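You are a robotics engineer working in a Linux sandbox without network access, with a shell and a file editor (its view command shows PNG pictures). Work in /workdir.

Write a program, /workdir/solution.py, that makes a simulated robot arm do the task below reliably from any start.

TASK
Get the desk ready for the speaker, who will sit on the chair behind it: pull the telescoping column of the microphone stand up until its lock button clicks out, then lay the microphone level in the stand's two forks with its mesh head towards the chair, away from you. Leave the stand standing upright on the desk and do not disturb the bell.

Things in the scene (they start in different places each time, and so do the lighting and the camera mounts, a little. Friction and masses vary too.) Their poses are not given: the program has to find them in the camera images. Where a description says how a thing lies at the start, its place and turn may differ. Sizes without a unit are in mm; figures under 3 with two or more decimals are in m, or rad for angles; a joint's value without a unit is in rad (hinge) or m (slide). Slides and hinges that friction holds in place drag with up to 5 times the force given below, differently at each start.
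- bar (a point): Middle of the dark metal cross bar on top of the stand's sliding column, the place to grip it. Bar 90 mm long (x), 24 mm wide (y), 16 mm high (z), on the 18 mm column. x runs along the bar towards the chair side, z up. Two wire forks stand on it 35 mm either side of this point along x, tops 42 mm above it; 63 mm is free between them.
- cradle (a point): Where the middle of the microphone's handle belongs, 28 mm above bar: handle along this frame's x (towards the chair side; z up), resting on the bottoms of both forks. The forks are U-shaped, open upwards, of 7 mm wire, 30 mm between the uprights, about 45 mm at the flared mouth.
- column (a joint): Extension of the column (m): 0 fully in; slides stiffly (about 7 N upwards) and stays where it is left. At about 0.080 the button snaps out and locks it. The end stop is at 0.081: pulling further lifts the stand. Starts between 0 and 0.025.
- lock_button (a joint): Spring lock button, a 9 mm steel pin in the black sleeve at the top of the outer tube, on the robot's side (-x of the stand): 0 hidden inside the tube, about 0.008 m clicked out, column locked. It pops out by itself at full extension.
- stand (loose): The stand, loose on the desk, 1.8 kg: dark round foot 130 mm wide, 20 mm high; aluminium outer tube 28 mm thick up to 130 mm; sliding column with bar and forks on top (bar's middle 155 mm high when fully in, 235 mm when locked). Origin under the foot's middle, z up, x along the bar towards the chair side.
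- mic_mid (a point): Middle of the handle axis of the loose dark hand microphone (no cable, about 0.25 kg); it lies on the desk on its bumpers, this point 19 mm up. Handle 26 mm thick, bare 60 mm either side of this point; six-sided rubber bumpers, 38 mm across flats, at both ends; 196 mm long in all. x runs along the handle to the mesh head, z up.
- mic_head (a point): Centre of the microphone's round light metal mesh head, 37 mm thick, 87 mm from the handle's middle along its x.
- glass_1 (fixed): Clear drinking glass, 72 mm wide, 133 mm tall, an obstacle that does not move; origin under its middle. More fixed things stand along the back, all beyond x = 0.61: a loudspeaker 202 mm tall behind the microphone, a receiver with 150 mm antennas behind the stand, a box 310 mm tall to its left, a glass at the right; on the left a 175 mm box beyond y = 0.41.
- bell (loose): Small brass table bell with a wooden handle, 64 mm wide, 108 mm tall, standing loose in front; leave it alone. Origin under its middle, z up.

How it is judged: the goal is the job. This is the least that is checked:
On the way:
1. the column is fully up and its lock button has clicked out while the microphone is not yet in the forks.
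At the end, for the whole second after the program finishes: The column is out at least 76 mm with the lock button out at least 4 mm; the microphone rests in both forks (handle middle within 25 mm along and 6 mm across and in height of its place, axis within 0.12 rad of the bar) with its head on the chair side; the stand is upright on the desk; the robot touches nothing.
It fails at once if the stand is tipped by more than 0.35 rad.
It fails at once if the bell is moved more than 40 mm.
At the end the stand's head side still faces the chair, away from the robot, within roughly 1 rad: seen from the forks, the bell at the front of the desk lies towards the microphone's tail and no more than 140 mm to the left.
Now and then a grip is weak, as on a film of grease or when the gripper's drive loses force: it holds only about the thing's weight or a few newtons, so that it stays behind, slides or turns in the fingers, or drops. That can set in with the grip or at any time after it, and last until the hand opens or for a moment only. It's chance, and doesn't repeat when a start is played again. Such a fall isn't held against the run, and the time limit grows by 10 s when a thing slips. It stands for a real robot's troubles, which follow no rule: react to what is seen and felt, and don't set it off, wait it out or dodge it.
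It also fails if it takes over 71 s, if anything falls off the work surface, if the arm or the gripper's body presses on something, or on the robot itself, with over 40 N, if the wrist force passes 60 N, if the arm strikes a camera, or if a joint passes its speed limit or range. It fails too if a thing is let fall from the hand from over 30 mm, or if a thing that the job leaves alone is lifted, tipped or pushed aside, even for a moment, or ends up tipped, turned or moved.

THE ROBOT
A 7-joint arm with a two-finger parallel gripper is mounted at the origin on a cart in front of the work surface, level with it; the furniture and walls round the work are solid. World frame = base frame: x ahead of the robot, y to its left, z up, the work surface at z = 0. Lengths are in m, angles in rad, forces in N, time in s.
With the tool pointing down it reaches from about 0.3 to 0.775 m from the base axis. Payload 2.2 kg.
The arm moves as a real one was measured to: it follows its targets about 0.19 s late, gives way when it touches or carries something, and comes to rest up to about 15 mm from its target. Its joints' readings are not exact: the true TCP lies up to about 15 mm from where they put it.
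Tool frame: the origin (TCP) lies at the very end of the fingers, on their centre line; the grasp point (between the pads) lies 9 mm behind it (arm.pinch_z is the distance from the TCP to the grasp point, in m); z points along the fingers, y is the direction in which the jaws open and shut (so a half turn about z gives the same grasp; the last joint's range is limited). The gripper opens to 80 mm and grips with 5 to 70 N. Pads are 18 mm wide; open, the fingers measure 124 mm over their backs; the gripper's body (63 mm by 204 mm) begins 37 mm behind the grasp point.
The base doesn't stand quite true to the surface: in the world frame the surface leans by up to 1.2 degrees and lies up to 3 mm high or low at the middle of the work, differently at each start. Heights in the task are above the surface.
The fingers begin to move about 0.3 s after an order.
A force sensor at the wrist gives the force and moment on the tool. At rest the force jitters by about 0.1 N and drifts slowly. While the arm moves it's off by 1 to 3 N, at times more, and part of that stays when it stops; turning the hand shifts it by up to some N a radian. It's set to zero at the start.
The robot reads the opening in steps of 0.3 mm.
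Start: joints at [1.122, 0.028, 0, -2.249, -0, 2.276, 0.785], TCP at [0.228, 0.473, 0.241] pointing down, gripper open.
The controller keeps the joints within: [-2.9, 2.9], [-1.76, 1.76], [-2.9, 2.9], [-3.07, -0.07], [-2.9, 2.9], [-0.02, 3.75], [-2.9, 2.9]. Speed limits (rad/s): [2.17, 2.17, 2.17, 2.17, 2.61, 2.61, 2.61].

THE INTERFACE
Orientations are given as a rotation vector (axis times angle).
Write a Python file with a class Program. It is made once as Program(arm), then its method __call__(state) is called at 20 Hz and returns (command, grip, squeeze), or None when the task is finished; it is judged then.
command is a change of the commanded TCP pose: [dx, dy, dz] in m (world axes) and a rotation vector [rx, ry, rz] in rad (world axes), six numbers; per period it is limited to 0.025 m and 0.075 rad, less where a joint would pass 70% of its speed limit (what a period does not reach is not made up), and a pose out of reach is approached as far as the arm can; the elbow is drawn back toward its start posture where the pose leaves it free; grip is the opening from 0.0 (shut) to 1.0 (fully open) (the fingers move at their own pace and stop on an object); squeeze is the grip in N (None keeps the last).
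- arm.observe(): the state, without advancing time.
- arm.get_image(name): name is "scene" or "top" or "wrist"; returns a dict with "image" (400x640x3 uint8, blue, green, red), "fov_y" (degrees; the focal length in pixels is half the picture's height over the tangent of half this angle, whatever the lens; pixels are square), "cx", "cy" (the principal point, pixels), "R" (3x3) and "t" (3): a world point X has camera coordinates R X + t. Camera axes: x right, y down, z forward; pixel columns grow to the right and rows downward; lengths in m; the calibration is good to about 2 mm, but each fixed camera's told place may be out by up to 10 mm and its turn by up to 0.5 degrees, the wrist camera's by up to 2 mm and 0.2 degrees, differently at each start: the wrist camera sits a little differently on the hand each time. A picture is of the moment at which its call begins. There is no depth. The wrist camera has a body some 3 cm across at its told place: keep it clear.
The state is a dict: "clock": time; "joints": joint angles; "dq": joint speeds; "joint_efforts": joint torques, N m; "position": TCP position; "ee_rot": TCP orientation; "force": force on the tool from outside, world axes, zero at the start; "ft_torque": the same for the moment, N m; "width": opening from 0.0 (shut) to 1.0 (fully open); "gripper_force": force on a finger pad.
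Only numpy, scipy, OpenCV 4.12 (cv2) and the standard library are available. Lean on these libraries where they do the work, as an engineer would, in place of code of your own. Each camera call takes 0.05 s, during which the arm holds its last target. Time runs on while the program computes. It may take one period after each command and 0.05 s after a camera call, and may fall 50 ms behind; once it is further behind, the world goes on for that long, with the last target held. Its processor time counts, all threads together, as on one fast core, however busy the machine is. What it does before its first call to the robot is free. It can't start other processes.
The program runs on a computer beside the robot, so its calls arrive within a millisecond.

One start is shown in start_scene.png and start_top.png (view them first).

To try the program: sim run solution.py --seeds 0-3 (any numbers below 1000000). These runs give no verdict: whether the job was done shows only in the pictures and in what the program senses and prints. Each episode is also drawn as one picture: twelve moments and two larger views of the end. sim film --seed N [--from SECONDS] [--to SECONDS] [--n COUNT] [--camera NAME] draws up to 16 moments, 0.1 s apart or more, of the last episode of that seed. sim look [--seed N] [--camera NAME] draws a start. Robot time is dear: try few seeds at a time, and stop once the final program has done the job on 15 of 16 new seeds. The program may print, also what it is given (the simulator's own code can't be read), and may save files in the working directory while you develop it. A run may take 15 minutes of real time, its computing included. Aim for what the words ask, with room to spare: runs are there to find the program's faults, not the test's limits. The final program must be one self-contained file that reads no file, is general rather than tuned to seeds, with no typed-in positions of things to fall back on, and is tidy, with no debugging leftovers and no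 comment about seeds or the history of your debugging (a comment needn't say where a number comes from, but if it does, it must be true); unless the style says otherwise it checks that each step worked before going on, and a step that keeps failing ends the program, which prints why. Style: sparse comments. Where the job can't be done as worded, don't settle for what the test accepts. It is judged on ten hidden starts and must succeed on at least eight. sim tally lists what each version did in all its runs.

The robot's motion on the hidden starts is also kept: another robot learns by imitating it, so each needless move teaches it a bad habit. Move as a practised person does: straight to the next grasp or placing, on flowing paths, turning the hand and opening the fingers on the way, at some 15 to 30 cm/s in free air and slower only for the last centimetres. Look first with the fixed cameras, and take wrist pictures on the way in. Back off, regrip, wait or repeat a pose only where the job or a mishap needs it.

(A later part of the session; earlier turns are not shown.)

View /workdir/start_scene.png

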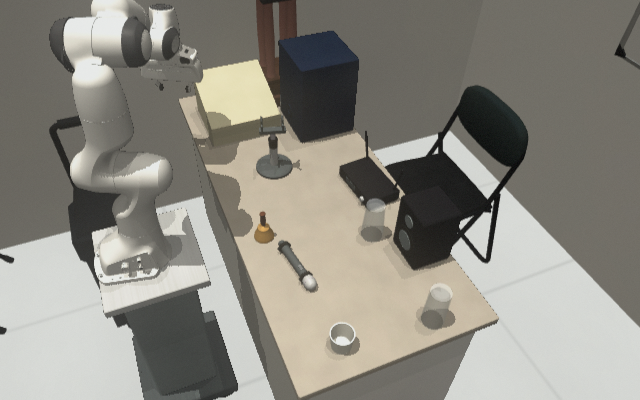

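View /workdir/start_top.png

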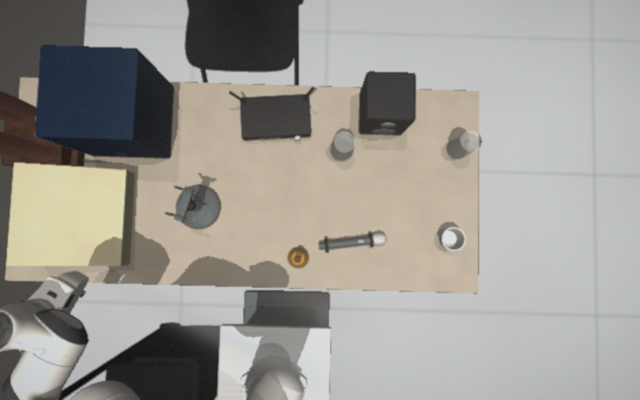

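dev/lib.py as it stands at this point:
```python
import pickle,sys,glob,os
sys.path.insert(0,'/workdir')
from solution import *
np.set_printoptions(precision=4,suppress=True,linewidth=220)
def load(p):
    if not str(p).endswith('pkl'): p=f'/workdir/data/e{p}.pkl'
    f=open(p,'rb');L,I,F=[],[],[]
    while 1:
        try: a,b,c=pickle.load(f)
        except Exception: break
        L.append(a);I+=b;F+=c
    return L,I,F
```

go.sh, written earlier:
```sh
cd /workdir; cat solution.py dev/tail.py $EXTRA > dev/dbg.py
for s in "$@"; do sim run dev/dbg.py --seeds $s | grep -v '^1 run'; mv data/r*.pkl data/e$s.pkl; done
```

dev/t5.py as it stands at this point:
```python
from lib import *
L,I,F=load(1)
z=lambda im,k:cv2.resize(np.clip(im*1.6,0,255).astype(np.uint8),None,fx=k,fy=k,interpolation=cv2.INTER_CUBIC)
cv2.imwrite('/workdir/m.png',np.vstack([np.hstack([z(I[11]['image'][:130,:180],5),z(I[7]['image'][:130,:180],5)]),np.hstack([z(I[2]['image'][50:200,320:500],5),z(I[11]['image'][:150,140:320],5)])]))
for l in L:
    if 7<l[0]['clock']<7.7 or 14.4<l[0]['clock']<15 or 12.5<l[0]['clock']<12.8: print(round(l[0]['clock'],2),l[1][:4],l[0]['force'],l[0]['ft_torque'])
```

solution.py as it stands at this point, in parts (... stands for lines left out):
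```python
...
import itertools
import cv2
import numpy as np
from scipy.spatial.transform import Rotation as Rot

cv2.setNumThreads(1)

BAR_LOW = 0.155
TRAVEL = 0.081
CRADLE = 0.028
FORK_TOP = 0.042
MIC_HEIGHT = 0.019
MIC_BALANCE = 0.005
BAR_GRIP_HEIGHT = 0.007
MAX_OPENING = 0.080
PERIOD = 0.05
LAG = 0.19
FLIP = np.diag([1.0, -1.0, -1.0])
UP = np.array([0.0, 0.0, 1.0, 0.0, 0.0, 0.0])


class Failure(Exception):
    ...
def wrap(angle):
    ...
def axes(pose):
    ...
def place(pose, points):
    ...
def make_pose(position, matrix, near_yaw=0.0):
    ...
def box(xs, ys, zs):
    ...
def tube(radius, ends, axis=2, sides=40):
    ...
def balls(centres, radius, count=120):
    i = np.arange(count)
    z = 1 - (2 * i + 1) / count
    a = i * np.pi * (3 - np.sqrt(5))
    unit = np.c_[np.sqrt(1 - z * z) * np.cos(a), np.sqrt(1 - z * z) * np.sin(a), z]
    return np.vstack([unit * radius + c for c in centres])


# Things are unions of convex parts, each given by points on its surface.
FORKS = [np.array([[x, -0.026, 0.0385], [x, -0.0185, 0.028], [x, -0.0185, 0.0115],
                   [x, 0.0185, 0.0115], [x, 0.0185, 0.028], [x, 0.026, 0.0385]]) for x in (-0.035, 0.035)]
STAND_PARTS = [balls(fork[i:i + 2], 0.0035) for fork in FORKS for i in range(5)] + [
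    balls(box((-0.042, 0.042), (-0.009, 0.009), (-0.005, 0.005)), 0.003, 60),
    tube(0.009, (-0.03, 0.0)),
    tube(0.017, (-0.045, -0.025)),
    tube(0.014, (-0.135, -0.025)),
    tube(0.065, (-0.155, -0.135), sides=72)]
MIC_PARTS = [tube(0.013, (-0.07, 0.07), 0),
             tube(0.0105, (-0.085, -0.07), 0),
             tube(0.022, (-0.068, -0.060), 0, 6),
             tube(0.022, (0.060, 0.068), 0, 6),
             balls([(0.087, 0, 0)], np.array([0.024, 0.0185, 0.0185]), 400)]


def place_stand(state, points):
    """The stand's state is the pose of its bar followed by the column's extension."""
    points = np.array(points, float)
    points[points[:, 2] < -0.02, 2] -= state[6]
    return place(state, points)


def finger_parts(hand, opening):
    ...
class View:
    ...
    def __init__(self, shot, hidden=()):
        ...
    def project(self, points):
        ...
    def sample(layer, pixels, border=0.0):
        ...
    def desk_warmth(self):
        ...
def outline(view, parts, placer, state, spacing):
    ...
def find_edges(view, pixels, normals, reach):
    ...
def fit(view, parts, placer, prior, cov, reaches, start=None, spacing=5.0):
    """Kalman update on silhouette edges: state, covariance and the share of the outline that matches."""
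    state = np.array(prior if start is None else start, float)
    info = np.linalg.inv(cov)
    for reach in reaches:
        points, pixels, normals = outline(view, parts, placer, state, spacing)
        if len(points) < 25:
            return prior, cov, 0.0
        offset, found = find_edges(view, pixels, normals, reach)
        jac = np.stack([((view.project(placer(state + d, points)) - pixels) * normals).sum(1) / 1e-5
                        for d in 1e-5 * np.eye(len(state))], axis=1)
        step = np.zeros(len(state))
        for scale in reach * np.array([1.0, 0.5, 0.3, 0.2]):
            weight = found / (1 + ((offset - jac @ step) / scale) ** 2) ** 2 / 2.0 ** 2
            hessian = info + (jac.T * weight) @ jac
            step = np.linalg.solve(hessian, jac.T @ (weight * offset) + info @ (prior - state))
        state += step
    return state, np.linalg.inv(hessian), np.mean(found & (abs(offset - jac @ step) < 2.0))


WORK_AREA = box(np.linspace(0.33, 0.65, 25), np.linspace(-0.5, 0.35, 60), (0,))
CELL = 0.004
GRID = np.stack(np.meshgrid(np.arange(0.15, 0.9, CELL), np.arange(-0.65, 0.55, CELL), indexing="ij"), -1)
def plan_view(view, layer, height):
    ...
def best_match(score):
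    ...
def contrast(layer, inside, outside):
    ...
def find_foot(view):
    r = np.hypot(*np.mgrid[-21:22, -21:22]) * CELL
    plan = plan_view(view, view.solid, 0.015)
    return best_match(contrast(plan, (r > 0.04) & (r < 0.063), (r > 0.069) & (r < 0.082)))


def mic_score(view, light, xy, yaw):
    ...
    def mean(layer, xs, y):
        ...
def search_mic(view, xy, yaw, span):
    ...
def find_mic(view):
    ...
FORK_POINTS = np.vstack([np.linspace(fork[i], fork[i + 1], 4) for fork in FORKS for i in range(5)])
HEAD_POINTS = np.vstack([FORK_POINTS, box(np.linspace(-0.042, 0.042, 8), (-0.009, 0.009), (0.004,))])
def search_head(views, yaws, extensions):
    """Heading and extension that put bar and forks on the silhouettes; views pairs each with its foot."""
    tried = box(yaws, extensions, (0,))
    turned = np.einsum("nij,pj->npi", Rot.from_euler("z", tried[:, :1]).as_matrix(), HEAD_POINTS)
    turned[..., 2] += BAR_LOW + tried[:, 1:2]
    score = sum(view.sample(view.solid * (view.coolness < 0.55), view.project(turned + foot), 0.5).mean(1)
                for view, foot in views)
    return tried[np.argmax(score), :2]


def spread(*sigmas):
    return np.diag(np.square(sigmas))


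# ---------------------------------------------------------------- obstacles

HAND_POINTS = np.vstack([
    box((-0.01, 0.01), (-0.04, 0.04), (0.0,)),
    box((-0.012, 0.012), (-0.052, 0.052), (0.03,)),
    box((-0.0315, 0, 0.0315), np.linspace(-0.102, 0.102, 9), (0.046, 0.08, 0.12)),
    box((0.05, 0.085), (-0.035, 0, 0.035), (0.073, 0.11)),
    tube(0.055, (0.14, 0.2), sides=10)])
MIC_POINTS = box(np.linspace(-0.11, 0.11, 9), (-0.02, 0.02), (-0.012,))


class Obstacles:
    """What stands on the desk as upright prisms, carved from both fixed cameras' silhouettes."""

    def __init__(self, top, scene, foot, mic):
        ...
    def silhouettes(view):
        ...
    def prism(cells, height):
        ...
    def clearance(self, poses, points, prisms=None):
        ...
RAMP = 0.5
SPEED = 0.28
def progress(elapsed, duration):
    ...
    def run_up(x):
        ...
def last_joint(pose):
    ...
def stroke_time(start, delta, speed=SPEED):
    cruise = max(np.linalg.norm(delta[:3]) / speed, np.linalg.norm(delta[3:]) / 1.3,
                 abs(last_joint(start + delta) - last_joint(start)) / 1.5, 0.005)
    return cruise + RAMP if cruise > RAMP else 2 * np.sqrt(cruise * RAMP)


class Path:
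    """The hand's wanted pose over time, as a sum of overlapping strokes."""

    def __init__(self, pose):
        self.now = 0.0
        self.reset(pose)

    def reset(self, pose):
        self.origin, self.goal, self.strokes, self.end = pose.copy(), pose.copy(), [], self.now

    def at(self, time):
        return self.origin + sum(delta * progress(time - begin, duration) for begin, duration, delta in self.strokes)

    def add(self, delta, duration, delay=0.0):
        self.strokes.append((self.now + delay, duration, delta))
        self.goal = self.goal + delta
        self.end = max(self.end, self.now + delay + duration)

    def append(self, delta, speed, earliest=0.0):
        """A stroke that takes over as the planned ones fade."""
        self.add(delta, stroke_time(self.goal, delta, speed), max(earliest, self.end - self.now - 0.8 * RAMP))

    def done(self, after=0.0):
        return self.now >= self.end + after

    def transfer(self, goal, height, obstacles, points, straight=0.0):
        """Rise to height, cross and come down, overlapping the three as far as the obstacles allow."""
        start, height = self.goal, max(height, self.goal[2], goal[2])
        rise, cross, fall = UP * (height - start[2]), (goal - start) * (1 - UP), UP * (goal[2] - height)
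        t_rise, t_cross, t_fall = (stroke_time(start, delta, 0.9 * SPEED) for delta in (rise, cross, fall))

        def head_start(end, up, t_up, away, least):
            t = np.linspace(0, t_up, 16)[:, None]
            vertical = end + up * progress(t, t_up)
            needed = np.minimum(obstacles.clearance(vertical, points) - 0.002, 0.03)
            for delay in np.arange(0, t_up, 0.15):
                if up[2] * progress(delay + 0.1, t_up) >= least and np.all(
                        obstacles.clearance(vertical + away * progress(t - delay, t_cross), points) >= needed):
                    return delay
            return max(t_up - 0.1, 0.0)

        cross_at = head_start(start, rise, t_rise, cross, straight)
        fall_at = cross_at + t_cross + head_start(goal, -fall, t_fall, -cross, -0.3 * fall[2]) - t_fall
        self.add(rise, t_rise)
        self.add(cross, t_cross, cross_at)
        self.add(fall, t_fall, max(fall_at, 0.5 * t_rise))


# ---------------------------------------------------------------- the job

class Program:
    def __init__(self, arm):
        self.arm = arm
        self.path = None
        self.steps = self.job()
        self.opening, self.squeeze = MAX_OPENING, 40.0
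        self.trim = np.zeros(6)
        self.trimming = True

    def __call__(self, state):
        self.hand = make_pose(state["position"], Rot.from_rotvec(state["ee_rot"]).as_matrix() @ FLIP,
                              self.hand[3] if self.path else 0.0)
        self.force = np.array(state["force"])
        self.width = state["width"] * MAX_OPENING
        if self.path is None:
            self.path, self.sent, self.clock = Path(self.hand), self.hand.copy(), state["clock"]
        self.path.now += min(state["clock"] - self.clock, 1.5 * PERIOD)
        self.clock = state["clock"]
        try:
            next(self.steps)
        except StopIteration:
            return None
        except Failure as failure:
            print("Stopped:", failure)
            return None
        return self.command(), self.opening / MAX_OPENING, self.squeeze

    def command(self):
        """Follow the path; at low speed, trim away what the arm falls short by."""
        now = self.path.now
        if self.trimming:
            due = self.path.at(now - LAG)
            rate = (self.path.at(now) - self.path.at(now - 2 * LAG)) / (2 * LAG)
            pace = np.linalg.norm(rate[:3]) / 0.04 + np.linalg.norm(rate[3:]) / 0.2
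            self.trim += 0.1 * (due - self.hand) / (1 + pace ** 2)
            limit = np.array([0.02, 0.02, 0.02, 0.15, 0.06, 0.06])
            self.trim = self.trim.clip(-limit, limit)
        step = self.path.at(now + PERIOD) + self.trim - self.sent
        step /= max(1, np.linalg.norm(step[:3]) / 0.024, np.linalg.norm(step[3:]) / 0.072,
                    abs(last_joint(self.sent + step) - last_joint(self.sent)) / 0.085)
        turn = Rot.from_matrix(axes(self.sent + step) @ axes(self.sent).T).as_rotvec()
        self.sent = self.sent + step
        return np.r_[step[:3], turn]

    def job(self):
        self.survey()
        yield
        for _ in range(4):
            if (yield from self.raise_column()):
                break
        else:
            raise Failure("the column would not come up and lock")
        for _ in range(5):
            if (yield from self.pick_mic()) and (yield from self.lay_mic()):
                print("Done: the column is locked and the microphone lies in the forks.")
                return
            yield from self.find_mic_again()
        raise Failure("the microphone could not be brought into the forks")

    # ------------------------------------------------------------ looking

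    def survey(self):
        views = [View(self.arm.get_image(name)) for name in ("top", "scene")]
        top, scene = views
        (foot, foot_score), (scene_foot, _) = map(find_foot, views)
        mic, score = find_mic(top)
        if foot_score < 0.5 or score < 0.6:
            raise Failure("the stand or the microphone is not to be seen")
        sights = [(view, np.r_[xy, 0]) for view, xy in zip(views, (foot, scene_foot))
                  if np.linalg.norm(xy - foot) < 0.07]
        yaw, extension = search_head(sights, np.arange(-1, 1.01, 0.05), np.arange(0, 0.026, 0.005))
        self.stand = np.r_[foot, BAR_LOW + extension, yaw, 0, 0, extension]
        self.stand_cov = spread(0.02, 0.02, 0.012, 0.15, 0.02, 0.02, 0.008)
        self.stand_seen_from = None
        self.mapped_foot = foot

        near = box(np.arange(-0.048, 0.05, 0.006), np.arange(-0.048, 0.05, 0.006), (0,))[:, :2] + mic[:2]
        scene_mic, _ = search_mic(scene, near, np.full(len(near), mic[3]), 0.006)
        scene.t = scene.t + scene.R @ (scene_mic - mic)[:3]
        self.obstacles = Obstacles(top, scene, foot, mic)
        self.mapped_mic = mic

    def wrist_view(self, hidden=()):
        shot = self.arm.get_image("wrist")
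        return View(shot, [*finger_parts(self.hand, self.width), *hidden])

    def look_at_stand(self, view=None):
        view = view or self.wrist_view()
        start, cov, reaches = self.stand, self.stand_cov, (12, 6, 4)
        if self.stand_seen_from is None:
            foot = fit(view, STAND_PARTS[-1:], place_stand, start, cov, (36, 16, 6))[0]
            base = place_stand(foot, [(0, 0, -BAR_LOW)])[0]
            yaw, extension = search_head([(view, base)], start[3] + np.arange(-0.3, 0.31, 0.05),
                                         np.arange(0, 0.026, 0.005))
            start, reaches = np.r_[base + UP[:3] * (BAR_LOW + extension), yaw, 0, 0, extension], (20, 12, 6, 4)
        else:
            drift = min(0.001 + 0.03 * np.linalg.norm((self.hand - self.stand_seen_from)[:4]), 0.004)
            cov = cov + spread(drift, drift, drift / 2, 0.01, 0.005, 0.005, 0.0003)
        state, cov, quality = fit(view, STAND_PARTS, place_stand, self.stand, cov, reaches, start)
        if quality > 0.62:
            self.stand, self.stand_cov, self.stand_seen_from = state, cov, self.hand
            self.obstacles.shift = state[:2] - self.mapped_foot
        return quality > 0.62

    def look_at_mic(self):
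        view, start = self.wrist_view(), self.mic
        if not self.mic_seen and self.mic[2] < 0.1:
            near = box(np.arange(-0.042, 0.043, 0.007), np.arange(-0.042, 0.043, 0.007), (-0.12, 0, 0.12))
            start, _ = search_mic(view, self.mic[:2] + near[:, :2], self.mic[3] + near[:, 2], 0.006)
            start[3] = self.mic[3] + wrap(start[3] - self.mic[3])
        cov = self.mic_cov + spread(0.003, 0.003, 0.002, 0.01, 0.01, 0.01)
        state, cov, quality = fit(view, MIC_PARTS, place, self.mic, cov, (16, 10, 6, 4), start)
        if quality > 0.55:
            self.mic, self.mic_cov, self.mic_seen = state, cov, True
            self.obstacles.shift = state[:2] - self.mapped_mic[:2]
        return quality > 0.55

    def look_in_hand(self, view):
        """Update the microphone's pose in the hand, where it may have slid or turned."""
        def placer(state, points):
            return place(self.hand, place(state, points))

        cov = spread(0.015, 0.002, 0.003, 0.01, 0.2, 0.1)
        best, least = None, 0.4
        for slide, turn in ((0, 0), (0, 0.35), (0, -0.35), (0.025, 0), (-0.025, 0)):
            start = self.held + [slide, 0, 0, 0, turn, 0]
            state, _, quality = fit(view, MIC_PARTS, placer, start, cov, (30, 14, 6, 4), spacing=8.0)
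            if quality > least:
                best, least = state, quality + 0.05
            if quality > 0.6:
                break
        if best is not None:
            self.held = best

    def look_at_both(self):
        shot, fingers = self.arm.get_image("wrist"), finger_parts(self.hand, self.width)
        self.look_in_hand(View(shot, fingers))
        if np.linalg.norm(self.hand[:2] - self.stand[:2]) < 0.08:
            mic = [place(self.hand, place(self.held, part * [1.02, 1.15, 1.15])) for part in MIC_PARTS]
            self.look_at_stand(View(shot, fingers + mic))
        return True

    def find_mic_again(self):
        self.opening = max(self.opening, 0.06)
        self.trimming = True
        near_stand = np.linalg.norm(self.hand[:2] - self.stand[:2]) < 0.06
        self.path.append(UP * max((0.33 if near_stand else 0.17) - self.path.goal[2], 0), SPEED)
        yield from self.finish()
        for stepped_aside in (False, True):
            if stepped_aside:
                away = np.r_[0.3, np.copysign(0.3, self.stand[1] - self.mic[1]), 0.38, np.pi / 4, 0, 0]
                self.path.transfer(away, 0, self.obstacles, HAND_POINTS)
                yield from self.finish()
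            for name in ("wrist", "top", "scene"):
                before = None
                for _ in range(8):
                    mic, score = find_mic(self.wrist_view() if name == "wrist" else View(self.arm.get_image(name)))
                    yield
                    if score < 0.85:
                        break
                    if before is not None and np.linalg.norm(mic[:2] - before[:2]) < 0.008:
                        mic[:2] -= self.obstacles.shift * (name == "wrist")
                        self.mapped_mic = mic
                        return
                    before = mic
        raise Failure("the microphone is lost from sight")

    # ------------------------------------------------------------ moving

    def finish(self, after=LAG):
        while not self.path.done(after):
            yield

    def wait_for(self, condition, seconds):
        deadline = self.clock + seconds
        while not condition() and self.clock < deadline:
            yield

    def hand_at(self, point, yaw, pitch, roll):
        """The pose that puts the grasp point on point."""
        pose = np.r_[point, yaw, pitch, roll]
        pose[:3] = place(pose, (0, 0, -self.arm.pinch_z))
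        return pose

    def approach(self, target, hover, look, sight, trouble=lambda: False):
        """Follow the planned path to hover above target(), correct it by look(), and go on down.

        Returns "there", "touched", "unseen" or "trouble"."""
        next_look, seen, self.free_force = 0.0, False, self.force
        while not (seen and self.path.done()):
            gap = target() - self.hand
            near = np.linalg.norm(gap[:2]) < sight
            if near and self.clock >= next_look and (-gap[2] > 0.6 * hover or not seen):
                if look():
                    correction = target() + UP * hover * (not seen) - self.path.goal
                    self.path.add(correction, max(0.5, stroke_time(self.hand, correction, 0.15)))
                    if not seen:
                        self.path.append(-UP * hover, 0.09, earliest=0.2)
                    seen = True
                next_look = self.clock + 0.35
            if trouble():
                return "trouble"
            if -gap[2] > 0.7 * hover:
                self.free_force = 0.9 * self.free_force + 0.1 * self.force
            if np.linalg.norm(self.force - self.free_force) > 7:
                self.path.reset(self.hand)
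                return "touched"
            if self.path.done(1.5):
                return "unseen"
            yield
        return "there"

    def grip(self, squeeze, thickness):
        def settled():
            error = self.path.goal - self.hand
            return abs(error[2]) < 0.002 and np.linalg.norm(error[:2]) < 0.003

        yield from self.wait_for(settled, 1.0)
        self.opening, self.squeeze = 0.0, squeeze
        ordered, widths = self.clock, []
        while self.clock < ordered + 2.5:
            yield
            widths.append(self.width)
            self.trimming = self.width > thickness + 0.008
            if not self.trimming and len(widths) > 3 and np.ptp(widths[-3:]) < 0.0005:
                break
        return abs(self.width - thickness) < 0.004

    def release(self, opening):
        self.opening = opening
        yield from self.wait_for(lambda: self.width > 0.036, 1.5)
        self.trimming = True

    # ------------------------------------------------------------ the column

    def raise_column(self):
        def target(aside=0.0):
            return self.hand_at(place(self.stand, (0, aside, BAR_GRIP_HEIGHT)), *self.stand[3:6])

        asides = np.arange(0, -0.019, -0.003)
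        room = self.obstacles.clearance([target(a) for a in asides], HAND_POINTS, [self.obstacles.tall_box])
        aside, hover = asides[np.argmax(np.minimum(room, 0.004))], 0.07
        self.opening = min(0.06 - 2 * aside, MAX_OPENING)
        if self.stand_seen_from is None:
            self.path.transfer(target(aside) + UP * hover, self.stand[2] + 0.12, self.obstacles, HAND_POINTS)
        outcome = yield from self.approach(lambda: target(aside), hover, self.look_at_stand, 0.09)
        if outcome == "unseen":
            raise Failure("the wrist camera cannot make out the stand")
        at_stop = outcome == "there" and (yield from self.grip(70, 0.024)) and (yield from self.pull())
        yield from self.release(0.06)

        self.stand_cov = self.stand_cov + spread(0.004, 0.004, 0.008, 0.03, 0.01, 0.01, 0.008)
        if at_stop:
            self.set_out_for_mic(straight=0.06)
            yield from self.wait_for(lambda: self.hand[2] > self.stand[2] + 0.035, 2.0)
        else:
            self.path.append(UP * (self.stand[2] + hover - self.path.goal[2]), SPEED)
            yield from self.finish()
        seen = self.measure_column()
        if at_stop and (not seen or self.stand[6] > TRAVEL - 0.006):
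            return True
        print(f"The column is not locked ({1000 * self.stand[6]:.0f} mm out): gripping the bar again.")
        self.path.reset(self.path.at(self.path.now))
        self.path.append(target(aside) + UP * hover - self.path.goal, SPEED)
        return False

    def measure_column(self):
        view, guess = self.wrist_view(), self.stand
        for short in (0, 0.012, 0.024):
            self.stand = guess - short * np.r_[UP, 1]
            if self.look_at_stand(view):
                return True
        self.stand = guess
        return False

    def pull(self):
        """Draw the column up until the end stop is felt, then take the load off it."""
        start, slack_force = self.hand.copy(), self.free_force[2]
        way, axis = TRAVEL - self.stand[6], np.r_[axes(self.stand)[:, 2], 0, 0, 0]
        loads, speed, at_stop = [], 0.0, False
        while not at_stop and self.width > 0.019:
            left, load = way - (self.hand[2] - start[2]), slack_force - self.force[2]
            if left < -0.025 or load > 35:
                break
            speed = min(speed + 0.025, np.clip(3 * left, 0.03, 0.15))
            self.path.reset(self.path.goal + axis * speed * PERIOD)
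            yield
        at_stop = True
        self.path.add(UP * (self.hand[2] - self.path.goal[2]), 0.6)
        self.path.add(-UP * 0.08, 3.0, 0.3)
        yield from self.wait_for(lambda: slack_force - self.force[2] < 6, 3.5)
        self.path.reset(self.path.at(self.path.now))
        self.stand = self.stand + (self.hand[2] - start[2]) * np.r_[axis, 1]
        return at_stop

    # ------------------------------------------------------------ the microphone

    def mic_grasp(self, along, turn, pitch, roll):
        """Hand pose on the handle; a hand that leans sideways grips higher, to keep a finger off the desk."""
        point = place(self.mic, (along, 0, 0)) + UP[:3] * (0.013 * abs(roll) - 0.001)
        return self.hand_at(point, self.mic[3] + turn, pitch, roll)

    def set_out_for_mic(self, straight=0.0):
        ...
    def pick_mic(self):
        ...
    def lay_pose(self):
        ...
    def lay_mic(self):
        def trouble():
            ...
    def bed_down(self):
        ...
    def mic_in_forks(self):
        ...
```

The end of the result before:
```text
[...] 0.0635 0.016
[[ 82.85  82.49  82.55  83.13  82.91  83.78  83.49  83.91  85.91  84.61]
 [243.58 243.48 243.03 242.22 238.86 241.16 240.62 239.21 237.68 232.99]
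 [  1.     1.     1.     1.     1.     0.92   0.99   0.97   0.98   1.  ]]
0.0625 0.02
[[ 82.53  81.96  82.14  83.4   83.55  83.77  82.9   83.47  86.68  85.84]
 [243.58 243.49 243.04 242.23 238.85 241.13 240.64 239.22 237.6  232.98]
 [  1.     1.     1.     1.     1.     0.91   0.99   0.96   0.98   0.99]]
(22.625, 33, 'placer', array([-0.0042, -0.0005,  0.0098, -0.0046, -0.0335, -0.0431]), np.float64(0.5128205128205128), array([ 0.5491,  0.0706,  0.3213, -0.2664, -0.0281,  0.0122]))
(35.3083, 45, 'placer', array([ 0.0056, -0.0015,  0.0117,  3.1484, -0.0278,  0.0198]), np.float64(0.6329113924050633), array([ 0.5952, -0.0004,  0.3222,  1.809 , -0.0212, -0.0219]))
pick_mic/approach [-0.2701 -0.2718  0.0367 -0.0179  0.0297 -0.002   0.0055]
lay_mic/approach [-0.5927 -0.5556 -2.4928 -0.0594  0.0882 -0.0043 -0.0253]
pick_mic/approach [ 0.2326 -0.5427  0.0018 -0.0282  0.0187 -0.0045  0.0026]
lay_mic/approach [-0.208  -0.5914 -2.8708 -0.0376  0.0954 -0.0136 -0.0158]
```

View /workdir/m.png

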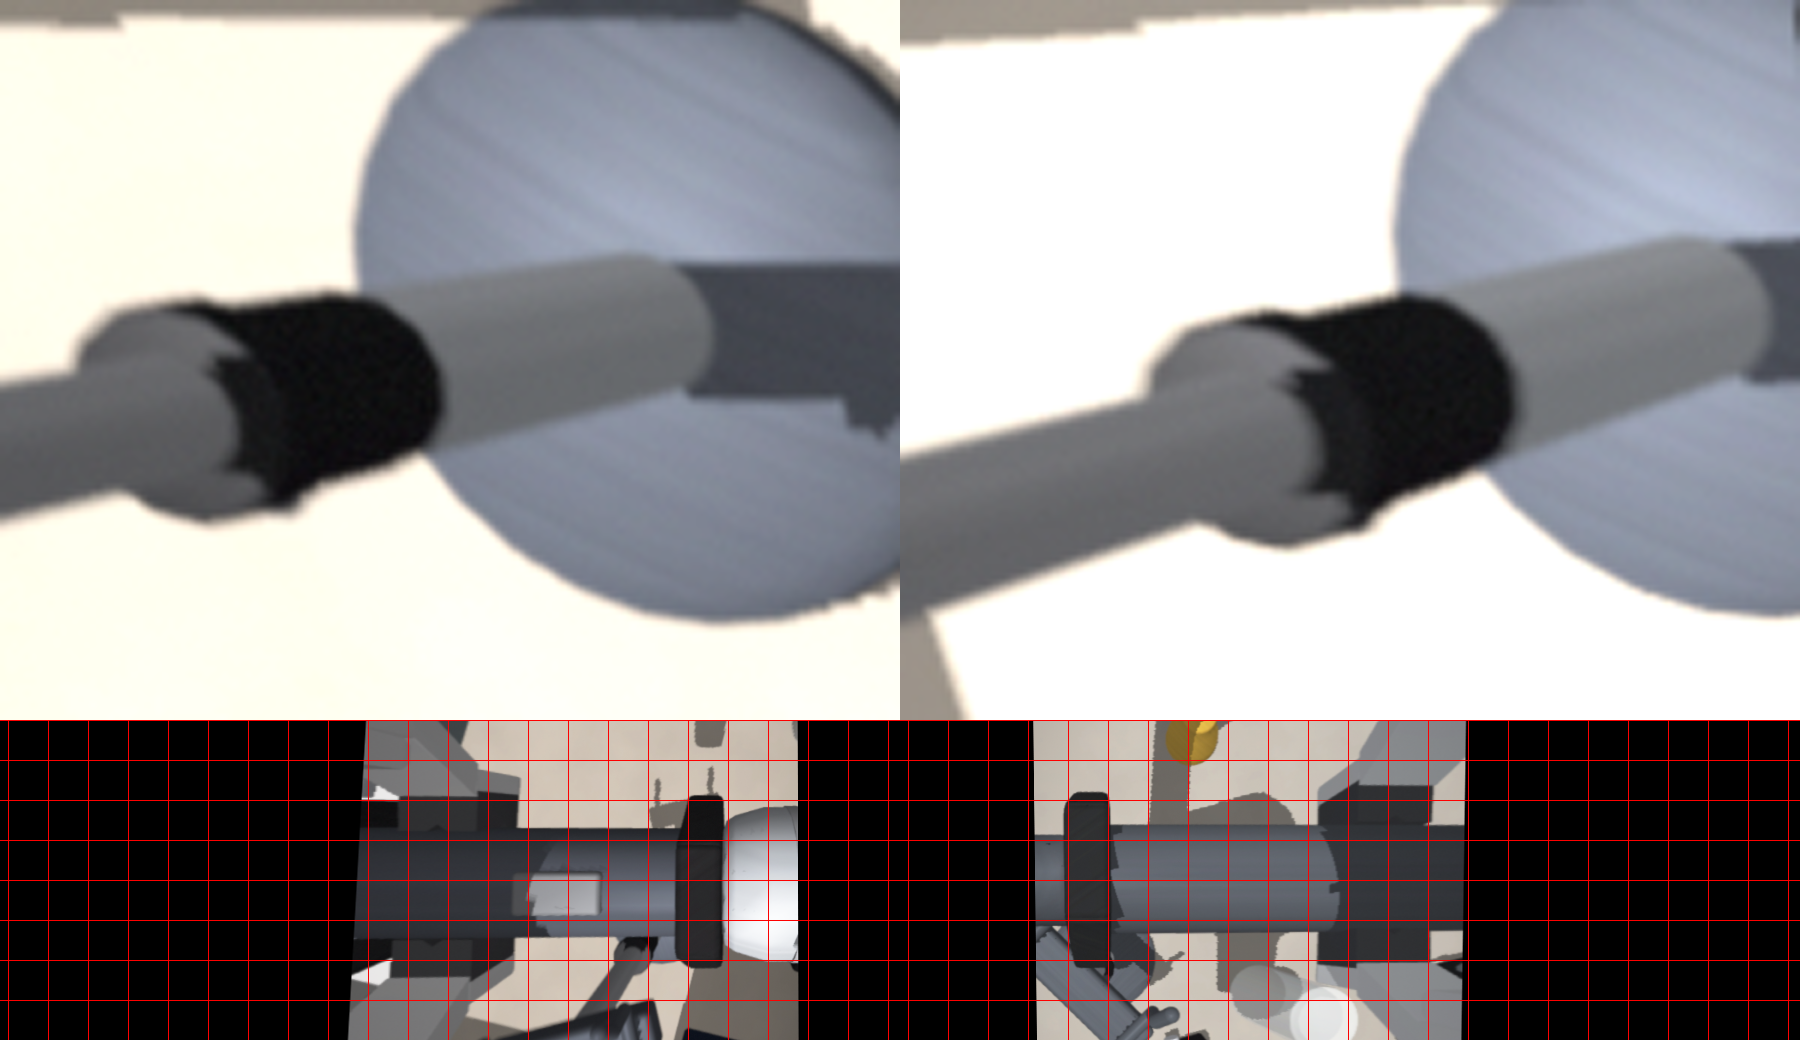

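```bash
cd /workdir; cp data/e1.pkl data/old1.pkl; python3 - <<'E'
s=open('solution.py').read()
def rep(a,b):
    global s
    assert s.count(a)==1,(a,s.count(a)); s=s.replace(a,b)
def sect(a,b,t):
    global s
    i=s.index(a); j=s.index(b,i) if b else len(s); s=s[:i]+t+s[j:]
rep("MIC_BALANCE = 0.005\n","");rep("FORK_TOP = 0.042\n","")
rep("tube(0.065, (-0.155, -0.135), sides=72)","tube(0.065, (-0.153, -0.149), sides=72)")
rep("tube(0.022, (-0.068, -0.060), 0, 6)","tube(0.0213, (-0.068, -0.060), 0, 6)");rep("tube(0.022, (0.060, 0.068), 0, 6)","tube(0.0213, (0.060, 0.068), 0, 6)")
rep("             balls([(0.087, 0, 0)], np.array([0.024, 0.0185, 0.0185]), 400)]","""             np.vstack([balls([(0.087, 0, 0)], np.array([0.024, 0.0185, 0.0185]), 400),
                        tube(0.0148, (0.070,), 0), tube(0.0178, (0.079,), 0)])]""")
rep("    return state, np.linalg.inv(hessian), np.mean(found & (abs(offset - jac @ step) < 2.0))","""    tolerance = 1.2 + 0.0005 * view.focal / (placer(state, points) @ view.R[2] + view.t[2])
    return state, np.linalg.inv(hessian), np.mean(found & (abs(offset - jac @ step) < tolerance))""")
rep("plan = plan_view(view, view.solid, 0.015)","plan = plan_view(view, view.solid, 0.006)")
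rep("self.stand, self.stand_cov, (12, 6, 4)","self.stand, self.stand_cov");rep("start, cov, reaches = ","start, cov = ")
rep("start, reaches = np.r_[base + UP[:3] * (BAR_LOW + extension), yaw, 0, 0, extension], (20, 12, 6, 4)","start = np.r_[base + UP[:3] * (BAR_LOW + extension), yaw, 0, 0, extension]")
rep("self.stand, cov, reaches, start)","self.stand, cov, (20, 12, 6, 4), start)")
rep("""            self.obstacles.shift = state[:2] - self.mapped_mic[:2]
""","""            if on_desk:
                self.obstacles.shift = state[:2] - self.mapped_mic[:2]
""")
rep("view, start = self.wrist_view(), self.mic\n        if not self.mic_seen and self.mic[2] < 0.1:","view, start, on_desk = self.wrist_view(), self.mic, self.mic[2] < 0.1\n        if on_desk and not self.mic_seen:")
sect("        for _ in range(5):\n            if (yield","        raise Failure(\"the microphone could",'''        for _ in range(6):
            if (yield from self.pick_mic()) and (yield from self.lay_mic()) and self.look_at_forks():
                if self.mic_is_seated():
                    print("Done: the column is locked and the microphone lies in the forks.")
                    return
                print("The microphone sits badly on the stand: taking it up again.")
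                self.grasp = np.array([0, self.grasp[1], 0, 0, 0])
            else:
                yield from self.find_mic_again()
                self.set_out_for_mic()
''')
sect("        cov = spread(0.015, 0.002","    def look_at_both",'''        cov = spread(0.015, 0.002, 0.003, 0.01, 0.2, 0.1)
        state, _, quality = fit(view, MIC_PARTS, placer, self.held, cov, (30, 14, 6, 4), spacing=8.0)
        if quality < 0.45:
            for slide, turn, _ in box((-0.04, -0.02, 0, 0.02, 0.04), (-0.6, -0.3, 0, 0.3, 0.6), (0,)):
                start = np.r_[0, 0, self.arm.pinch_z, self.held[3], turn, self.held[5]]
                start[:3] = place(start, (slide, 0, 0))
                other, _, match = fit(view, MIC_PARTS, placer, start, cov, (30, 12, 5), spacing=16.0)
                if match > max(quality, 0.65):
                    state, quality = other, match
        if quality > 0.5:
            self.held = state

''')
rep("    def find_mic_again(self):\n        self.opening = max(self.opening, 0.06)\n        self.trimming = True\n",'''    def look_at_forks(self):
        """Whether the microphone is on the stand; its pose is then updated."""
        view, cov = self.wrist_view(), spread(0.012, 0.005, 0.005, 0.05, 0.05, 0.3)
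        yaw = self.hand[3] - self.grasp[1]
        starts = [np.r_[place(self.stand, (along, 0, CRADLE)), yaw + wrap(self.stand[3] - yaw),
                        self.stand[4], self.held[5]] for along in np.linspace(-0.03, 0.03, 5)]
        state, _, quality = max((fit(view, MIC_PARTS, place, start, cov, (24, 12, 6, 4)) for start in starts),
                                key=lambda result: result[2])
        if quality > 0.4:
            self.mic, self.mic_cov = state, cov
        return quality > 0.4

    def mic_is_seated(self):
        error = axes(self.stand).T @ (self.mic[:3] - place(self.stand, (0, 0, CRADLE)))
        aligned = axes(self.stand)[:, 0] @ axes(self.mic)[:, 0] > np.cos(0.1)
        return aligned and np.all(abs(error) < (0.022, 0.007, 0.006))

    def find_mic_again(self):
''')
rep("        self.path.append(UP * max((0.33 if near_stand else 0.17) - self.path.goal[2], 0), SPEED)","        self.path.append(UP * max(0.16 - self.path.goal[2], 0), SPEED)")
rep("        near_stand = np.linalg.norm(self.hand[:2] - self.stand[:2]) < 0.06\n","")
sect("    def approach(","    def release",'''    def approach(self, target, hover, look, sight, trouble=lambda: False):
        """Follow the planned path to hover above target(), correct it by look(), and go on down.

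        Returns "there", "touched", "unseen" or "trouble"."""
        begun, next_look, seen = self.clock, 0.0, False
        while not (seen and self.path.done()):
            gap = self.hand - target()
            if self.clock < begun + 0.7:
                self.free_force += 0.3 * (self.force - self.free_force)
            elif np.linalg.norm(self.force - self.free_force) > 8:
                self.path.reset(self.hand)
                return "touched"
            elif gap[2] > 0.6 * hover or np.linalg.norm(gap[:2]) > sight:
                self.free_force += 0.06 * (self.force - self.free_force)
            if np.linalg.norm(gap[:2]) < sight and self.clock >= next_look and (abs(gap[2]) > 0.6 * hover or not seen):
                if look():
                    correction = target() + UP * hover * (not seen) - self.path.goal
                    self.path.add(correction, max(0.5, stroke_time(self.hand, correction, 0.15)))
                    if not seen:
                        self.path.append(-UP * hover, 0.1, earliest=0.2)
                    seen = True
                next_look = self.clock + 0.33
            if trouble():
                self.path.reset(self.path.at(self.path.now))
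                return "trouble"
            if self.path.done(1.5):
                return "unseen"
            yield
        return "there"

    def grip(self, squeeze, thickness):
        def on_track():
            error = self.path.at(self.path.now - LAG) - self.hand
            return abs(error[2]) < 0.0025 and np.linalg.norm(error[:2]) < 0.005

        yield from self.wait_for(on_track, 1.2)
        self.opening, self.squeeze = 0.0, squeeze
        ordered, widths = self.clock, []
        while self.clock < ordered + 2.5:
            yield
            widths.append(self.width)
            self.trimming = self.width > thickness + 0.008
            if not self.trimming and len(widths) > 2 and np.ptp(widths[-2:]) < 0.0005:
                break
        return abs(self.width - thickness) < 0.004

''')
rep("        self.trimming = True\n\n    def __call__","        self.trimming = True\n        self.free_force = np.zeros(3)\n\n    def __call__")
rep("self.stand[2] + 0.035, 2.0","self.stand[2] + 0.05, 2.0")
rep("""        if at_stop and (not seen or self.stand[6] > TRAVEL - 0.006):""","""        if at_stop and (not seen or self.stand[6] > TRAVEL - 0.004):""")
sect("        loads, speed, at_stop","    # ------------------------------------------------------------ the microphone",'''        drags, heights, speed, at_stop = [0.0], [], 0.0, False
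        while not at_stop and self.width > 0.019:
            speed = min(speed + 0.04, np.clip(3 * (way - self.hand[2] + start[2] - 0.014), 0.03, 0.15))
            self.path.reset(self.path.goal + axis * speed * PERIOD)
            yield
            heights.append(self.hand[2])
            left, load = way - self.hand[2] + start[2], slack_force - self.force[2]
            if left > 0.006:
                drags.append(load)
            else:
                stalled = np.ptp(heights[-3:]) < 0.001 and load > np.median(drags[-6:]) + 1.2
                at_stop = load > 12 and (stalled or left < -0.01)
            if load > 30 or left < -0.015:
                break
        moved = self.hand - start
        gained = way if at_stop else np.clip(moved[2] - 0.012, 0, way)
        self.stand = self.stand + [moved[0], moved[1], gained, moved[3], 0, 0, gained]
        self.path.add(np.r_[(self.hand - self.path.goal)[:3], 0, 0, 0], 0.4)
        yield from self.wait_for(lambda: slack_force - self.force[2] < 11, 1.5)
        return at_stop

''')
sect("    def mic_grasp(",None,'''    def mic_grasp(self, along, turn, pitch, roll, beside):
        """Hand pose at the handle; a hand that leans sideways grips higher, to keep a finger off the desk."""
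        point = place(self.mic * [1, 1, 1, 1, 1, 0], (along, beside, 0.013 * abs(roll) - 0.001))
        return self.hand_at(point, self.mic[3] + turn, pitch, roll)

    def final_yaw(self, turn):
        """The hand's yaw over the stand for this way of holding, if the last joint allows it."""
        yaws = self.stand[3] + turn + 2 * np.pi * np.arange(-1, 2)
        return next((yaw for yaw in yaws if abs(last_joint(np.r_[self.stand[:3], yaw])) < LAST_JOINT_RANGE), None)

    def room_for(self, grasps):
        return self.obstacles.clearance([self.mic_grasp(*grasp) for grasp in grasps], HAND_POINTS)

    def choose_grasp(self):
        """The plainest grasp with room for the hand or, failing that, a place beside the handle to push from."""
        def reachable(turns):
            return [turn for turn in turns if abs(last_joint(self.mic_grasp(0, turn, 0, 0, 0))) < LAST_JOINT_RANGE]

        grasps, costs = [], []
        for turn in reachable(np.pi * np.arange(-2, 3)):
            yaw, final = self.mic[3] + turn, self.final_yaw(turn)
            if final is not None:
                for along, pitch, roll in box((-0.018, 0, 0.018), (-0.3, 0, 0.3), np.linspace(-0.3, 0.3, 5)):
                    grasps.append((along, turn, pitch, roll, 0))
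                    costs.append(abs(yaw - self.hand[3]) + abs(final - yaw)
                                 + 50 * abs(along) + 4 * abs(pitch) + 3 * abs(roll))
        if self.room_for([grasps[np.argmin(costs)]])[0] > 0.015:
            return grasps[np.argmin(costs)]
        room = self.room_for(grasps)
        best = np.argmin(costs - 400 * np.minimum(room, 0.015))
        if room[best] > 0.004:
            return grasps[best]
        pushes = [(0, turn, 0, 0, side * PUSH_FROM) for turn in reachable(np.pi * np.arange(-2.5, 3)) for side in (-1, 1)]
        after = [(0, grasps[best][1], 0, 0, -np.sign(push[4]) * PUSH_LENGTH) for push in pushes]
        push_room = np.minimum(self.room_for(pushes), self.room_for(after) + 0.01).clip(None, 0.015)
        k = np.argmax(400 * push_room - [abs(self.mic[3] + push[1] - self.hand[3]) for push in pushes])
        return pushes[k] if push_room[k] > room[best] else grasps[best]

    def set_out_for_mic(self, straight=0.0):
        self.mic = self.mapped_mic + np.r_[self.obstacles.shift, 0, 0, 0, 0]
        self.mic_cov, self.mic_seen = spread(0.02, 0.02, 0.01, 0.1, 0.05, 0.04), False
        self.grasp = np.array(self.choose_grasp())
        self.path.transfer(self.mic_grasp(*self.grasp) + UP * MIC_HOVER, self.path.goal[2] + 1.4 * straight,
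                           self.obstacles, HAND_POINTS, straight)

    def pick_mic(self):
        def target():
            return self.mic_grasp(*self.grasp)

        _, turn, _, roll, beside = self.grasp
        self.opening = 0.0 if beside else 0.06 - 0.05 * abs(roll)
        outcome = yield from self.approach(target, MIC_HOVER, self.look_at_mic, 0.08)
        if outcome != "there" and np.linalg.norm((target() - self.hand)[:3]) > 0.007:
            print(f"The hand did not get to the microphone ({outcome}).")
            return False
        if beside:
            print("No room for the hand: pushing the microphone clear.")
            end = self.mic_grasp(0, turn, 0, 0, np.sign(beside) * (0.022 - PUSH_LENGTH))
            self.path.append(end - self.path.goal, 0.07)
            yield from self.finish()
            return False
        if not (yield from self.grip(45, 0.026)):
            print("The fingers missed the microphone.")
            yield from self.release(0.05)
            return False
        to_hand = axes(self.hand).T
        self.held = make_pose(to_hand @ (self.mic[:3] - self.hand[:3]), to_hand @ axes(self.mic), turn)
        self.held[1], self.held[3] = 0, turn
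        return True

    def grip_place(self):
        """How far from the handle's middle towards the head the fingers are."""
        return (UP[:3] * self.arm.pinch_z - self.held[:3]) @ axes(self.held)[:, 0]

    def lay_pose(self):
        """Hand pose that beds the held microphone in the forks, with the fingers between them."""
        facing, along = np.cos(self.grasp[1]), self.grip_place()
        pose = np.r_[place(self.stand, (np.clip(along / 2, -0.013, 0.013), 0, CRADLE)),
                     self.lay_yaw + wrap(self.stand[3] - self.held[3] - self.lay_yaw),
                     facing * np.clip(self.stand[4] - self.held[4], -0.33, 0.33), facing * self.stand[5]]
        pose[:3] = place(pose, -place(self.held, (along, 0, 0)))
        return pose

    def lay_mic(self):
        """Carry the microphone to the forks and let go. False if it ends up elsewhere."""
        def dropped():
            return self.width < 0.018

        def trouble():
            return dropped() or abs(self.grip_place()) > 0.03

        picked_at, hover = self.path.goal, 0.05
        self.trimming = True
        for _ in range(3):
            self.path.transfer(self.lay_pose() + UP * hover, self.lay_pose()[2] + 0.07, self.obstacles,
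                               LADEN_POINTS, straight=0.03)
            if (yield from self.approach(self.lay_pose, hover, self.look_at_both, 0.22, trouble)) == "trouble":
                break
            if (yield from self.bed_down()):
                break
            print("The microphone did not go down into the forks.")
        else:
            yield from self.put_back(picked_at)
            raise Failure("something keeps the microphone from the forks")
        if dropped():
            print("The microphone slipped out of the fingers.")
            if np.linalg.norm(self.hand[:2] - self.stand[:2]) > 0.04:
                self.opening = 0.06
                return False
        elif trouble():
            print("The microphone slid in the fingers: putting it back for a new grip.")
            yield from self.put_back(picked_at)
            return False
        yield from self.release(0.055)
        self.path.append(UP * max(self.stand[2] + 0.09 - self.path.goal[2], 0), 0.2)
        yield from self.finish()
        return True

    def bed_down(self):
        """Finish the way into the forks. A lighter grip lets them level a microphone that hangs askew."""
        def gap():
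            return self.hand - self.lay_pose()

        if np.linalg.norm(gap()[:2]) > 0.012 or gap()[2] > 0.03:
            return False
        if abs(self.stand[4] - self.held[4]) > 0.33:
            self.squeeze = 10.0
        self.path.add(self.lay_pose() - self.path.goal, 0.5)
        yield from self.wait_for(lambda: gap()[2] < 0.004, 1.5)
        return gap()[2] < 0.007 + 0.04 * max(abs(self.stand[4] - self.held[4]) - 0.33, 0)

    def put_back(self, pose):
        self.path.transfer(pose + UP * 0.1, 0, self.obstacles, LADEN_POINTS)
        self.path.append(-UP * 0.1, 0.08)
        while not self.path.done(LAG) and np.linalg.norm(self.force - self.free_force) < 12:
            if self.force[2] - self.free_force[2] > 4:
                self.squeeze = 10.0
            yield
        self.path.reset(self.hand)
        yield from self.release(0.05)
''')
rep("        self.grasp = np.array(self.choose_grasp())\n","        self.grasp = np.array(self.choose_grasp())\n        self.lay_yaw = self.final_yaw(self.grasp[1])\n")
rep("MIC_POINTS = box(np.linspace(-0.11, 0.11, 9), (-0.02, 0.02), (-0.012,))","LADEN_POINTS = np.vstack([HAND_POINTS, box(np.linspace(-0.11, 0.11, 9), (-0.02, 0.02), (-0.012,))])")
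rep("MAX_OPENING = 0.080\n","MIC_HOVER = 0.06\nPUSH_FROM = 0.027\nPUSH_LENGTH = 0.055\nMAX_OPENING = 0.080\nLAST_JOINT_RANGE = 2.72\n")
rep("return tried[np.argmax(score), :2]\n","return tried[np.argmax(score), :2]\n\n\n")
open('solution.py','w').write(s)
E
cat > dev/sum.py <<'E'
from lib import *
for s in sys.argv[1:]:
    L,I,F=load(s);print('==',s);prev=None;o=[]
    for k,g in itertools.groupby(L,key=lambda l:'/'.join(l[4].split('/')[:2])):
        g=list(g);o.append(f"{k.replace('raise_column','col')}@{g[0][0]['clock']:.1f} F{max(np.linalg.norm(l[0]['force']) for l in g):.0f}")
    print(' | '.join(o))
    for n in('place_stand','place','placer'):
        print(n,[round(float(max(f[4] for f in g)),2) for k,g in itertools.groupby([f for f in F if f[2]==n],key=lambda f:f[1])],end=' ')
    S=[f for f in F if f[2]=='place_stand' and f[4]>.62];print('\next',[round(f[3][6]*1000,1).item() for f in S],end=' ')
    P=[l for l in L if 'pull' in l[4]]
    if P: print('pull end F',[round(l[0]['force'][2],1).item() for l in P if l[4].endswith('pull')][-8:],'lift',round(1000*(max(l[1][2] for l in P)-P[-1][1][2]),1),end=' ')
    m=max([f for f in F if f[1]==F[-1][1]],key=lambda f:f[4])[3];x=S[-1][3]
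    print('seat',np.round(1000*axes(x).T@(m[:3]-place(x,(0,0,CRADLE))),1),'q7',round(max(abs(l[0]['joints'][6]) for l in L),2))
E
bash dev/go.sh 1 3 19;python3 dev/sum.py 1 3 19; cat > dev/t5.py <<'E'
from lib import *
z=lambda im,k:cv2.resize(np.clip(im*1.4,0,255).astype(np.uint8),None,fx=k,fy=k,interpolation=cv2.INTER_CUBIC)
o=[]
for p in('/workdir/data/old1.pkl',1):
    L,I,F=load(p);i=[f[1] for f in F if f[2]=='placer'][0];o.append(z(I[i]['image'][:130,:180],5))
cv2.imwrite('/workdir/m.png',np.hstack(o))
E
python3 dev/t5.py
```

View /workdir/m.png

```text
seed 1: ran (18.12 s, 0.07 s of it while the program computed)
  peaks (forces smoothed over 0.04 s; joint_speed as a share of its limit): {'wrist_N': 17.83, 'joint_speed': 0.32}
  printed:
    Done: the column is locked and the microphone lies in the forks.
    grasp [0. 0. 0. 0. 0.] stand [ 0.5883  0.1588  0.237   0.5476  0.0161 -0.0196  0.0819]
seed 1 drawn, picture: /workdir/pics/film_24_1.png
seed 3: ran (18.32 s, 0.07 s of it while the program computed)
  peaks (forces smoothed over 0.04 s; joint_speed as a share of its limit): {'wrist_N': 17.74, 'joint_speed': 0.5}
  printed:
    Done: the column is locked and the microphone lies in the forks.
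    grasp [0. 0. 0. 0. 0.] stand [ 0.607   0.0159  0.2389  0.093  -0.0272 -0.0216  0.0811]
seed 3 drawn, picture: /workdir/pics/film_25_3.png
seed 19: ran (17.77 s, 0.12 s of it while the program computed)
  peaks (forces smoothed over 0.04 s; joint_speed as a share of its limit): {'wrist_N': 17.98, 'joint_speed': 0.49}
  printed:
    Done: the column is locked and the microphone lies in the forks.
    grasp [0.  0.  0.  0.3 0. ] stand [ 0.4588  0.263   0.2396 -0.5353 -0.031   0.0145  0.0787]
seed 19 drawn, picture: /workdir/pics/film_26_19.png
== 1
@0.0 F0 | col/approach@0.2 F2 | col/grip@3.8 F4 | col/pull@4.6 F23 | col/release@6.3 F4 | col/wait_for@6.8 F2 | pick_mic/approach@7.5 F3 | pick_mic/grip@10.7 F3 | lay_mic/approach@11.7 F5 | lay_mic/release@15.2 F4 | lay_mic/finish@15.7 F1 | @16.8 F0
place_stand [1.0, 1.0, 1.0, 1.0, 0.96, 0.99, 0.0] place [0.88, 0.89, 0.97, 0.97, 0.75] placer [0.66, 0.74, 0.65, 0.51] 
ext [13.4, 13.2, 13.0, 13.1, 81.8, 81.9] pull end F [-15.2, -15.3, -15.3, -14.0, -22.9, -16.5, -17.0, -17.7] lift 2.0 seat [ 0.5 -2.5  2. ] q7 0.79
== 3
@0.0 F0 | col/approach@0.2 F2 | col/grip@4.3 F4 | col/pull@5.1 F18 | col/release@6.8 F4 | col/wait_for@7.3 F2 | pick_mic/approach@8.0 F2 | pick_mic/grip@11.0 F4 | lay_mic/approach@12.0 F5 | lay_mic/release@15.4 F2 | lay_mic/finish@15.9 F2 | @17.0 F0
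place_stand [0.98, 1.0, 1.0, 1.0, 1.0, 0.99, 1.0] place [0.96, 0.98, 0.97, 0.96, 0.67] placer [0.86, 0.86, 0.57, 0.65] 
ext [10.6, 10.6, 10.8, 10.9, 81.0, 81.0, 81.1] pull end F [-16.4, -15.8, -16.0, -15.5, -14.4, -16.8, -17.0, -17.7] lift 2.0 seat [ 3.3 -2.1  1.8] q7 0.93
== 19
@0.0 F0 | col/approach@0.3 F2 | col/grip@3.2 F4 | col/pull@4.0 F18 | col/release@5.8 F4 | col/wait_for@6.3 F2 | pick_mic/approach@7.0 F2 | pick_mic/grip@10.6 F1 | lay_mic/approach@11.3 F6 | lay_mic/release@14.9 F3 | lay_mic/finish@15.4 F1 | @16.4 F0
place_stand [0.77, 0.88, 0.88, 0.87, 0.73, 0.84, 0.0] place [0.91, 0.89, 0.95, 0.95, 0.6] placer [0.72, 0.79, 0.68, 0.65] 
ext [8.2, 8.9, 9.0, 9.7, 78.9, 78.7] pull end F [-16.4, -16.0, -14.1, -16.8, -16.8, -17.2, -17.2, -17.8] lift 4.8 seat [ 5.8 -0.6  0.5] q7 1.83
```

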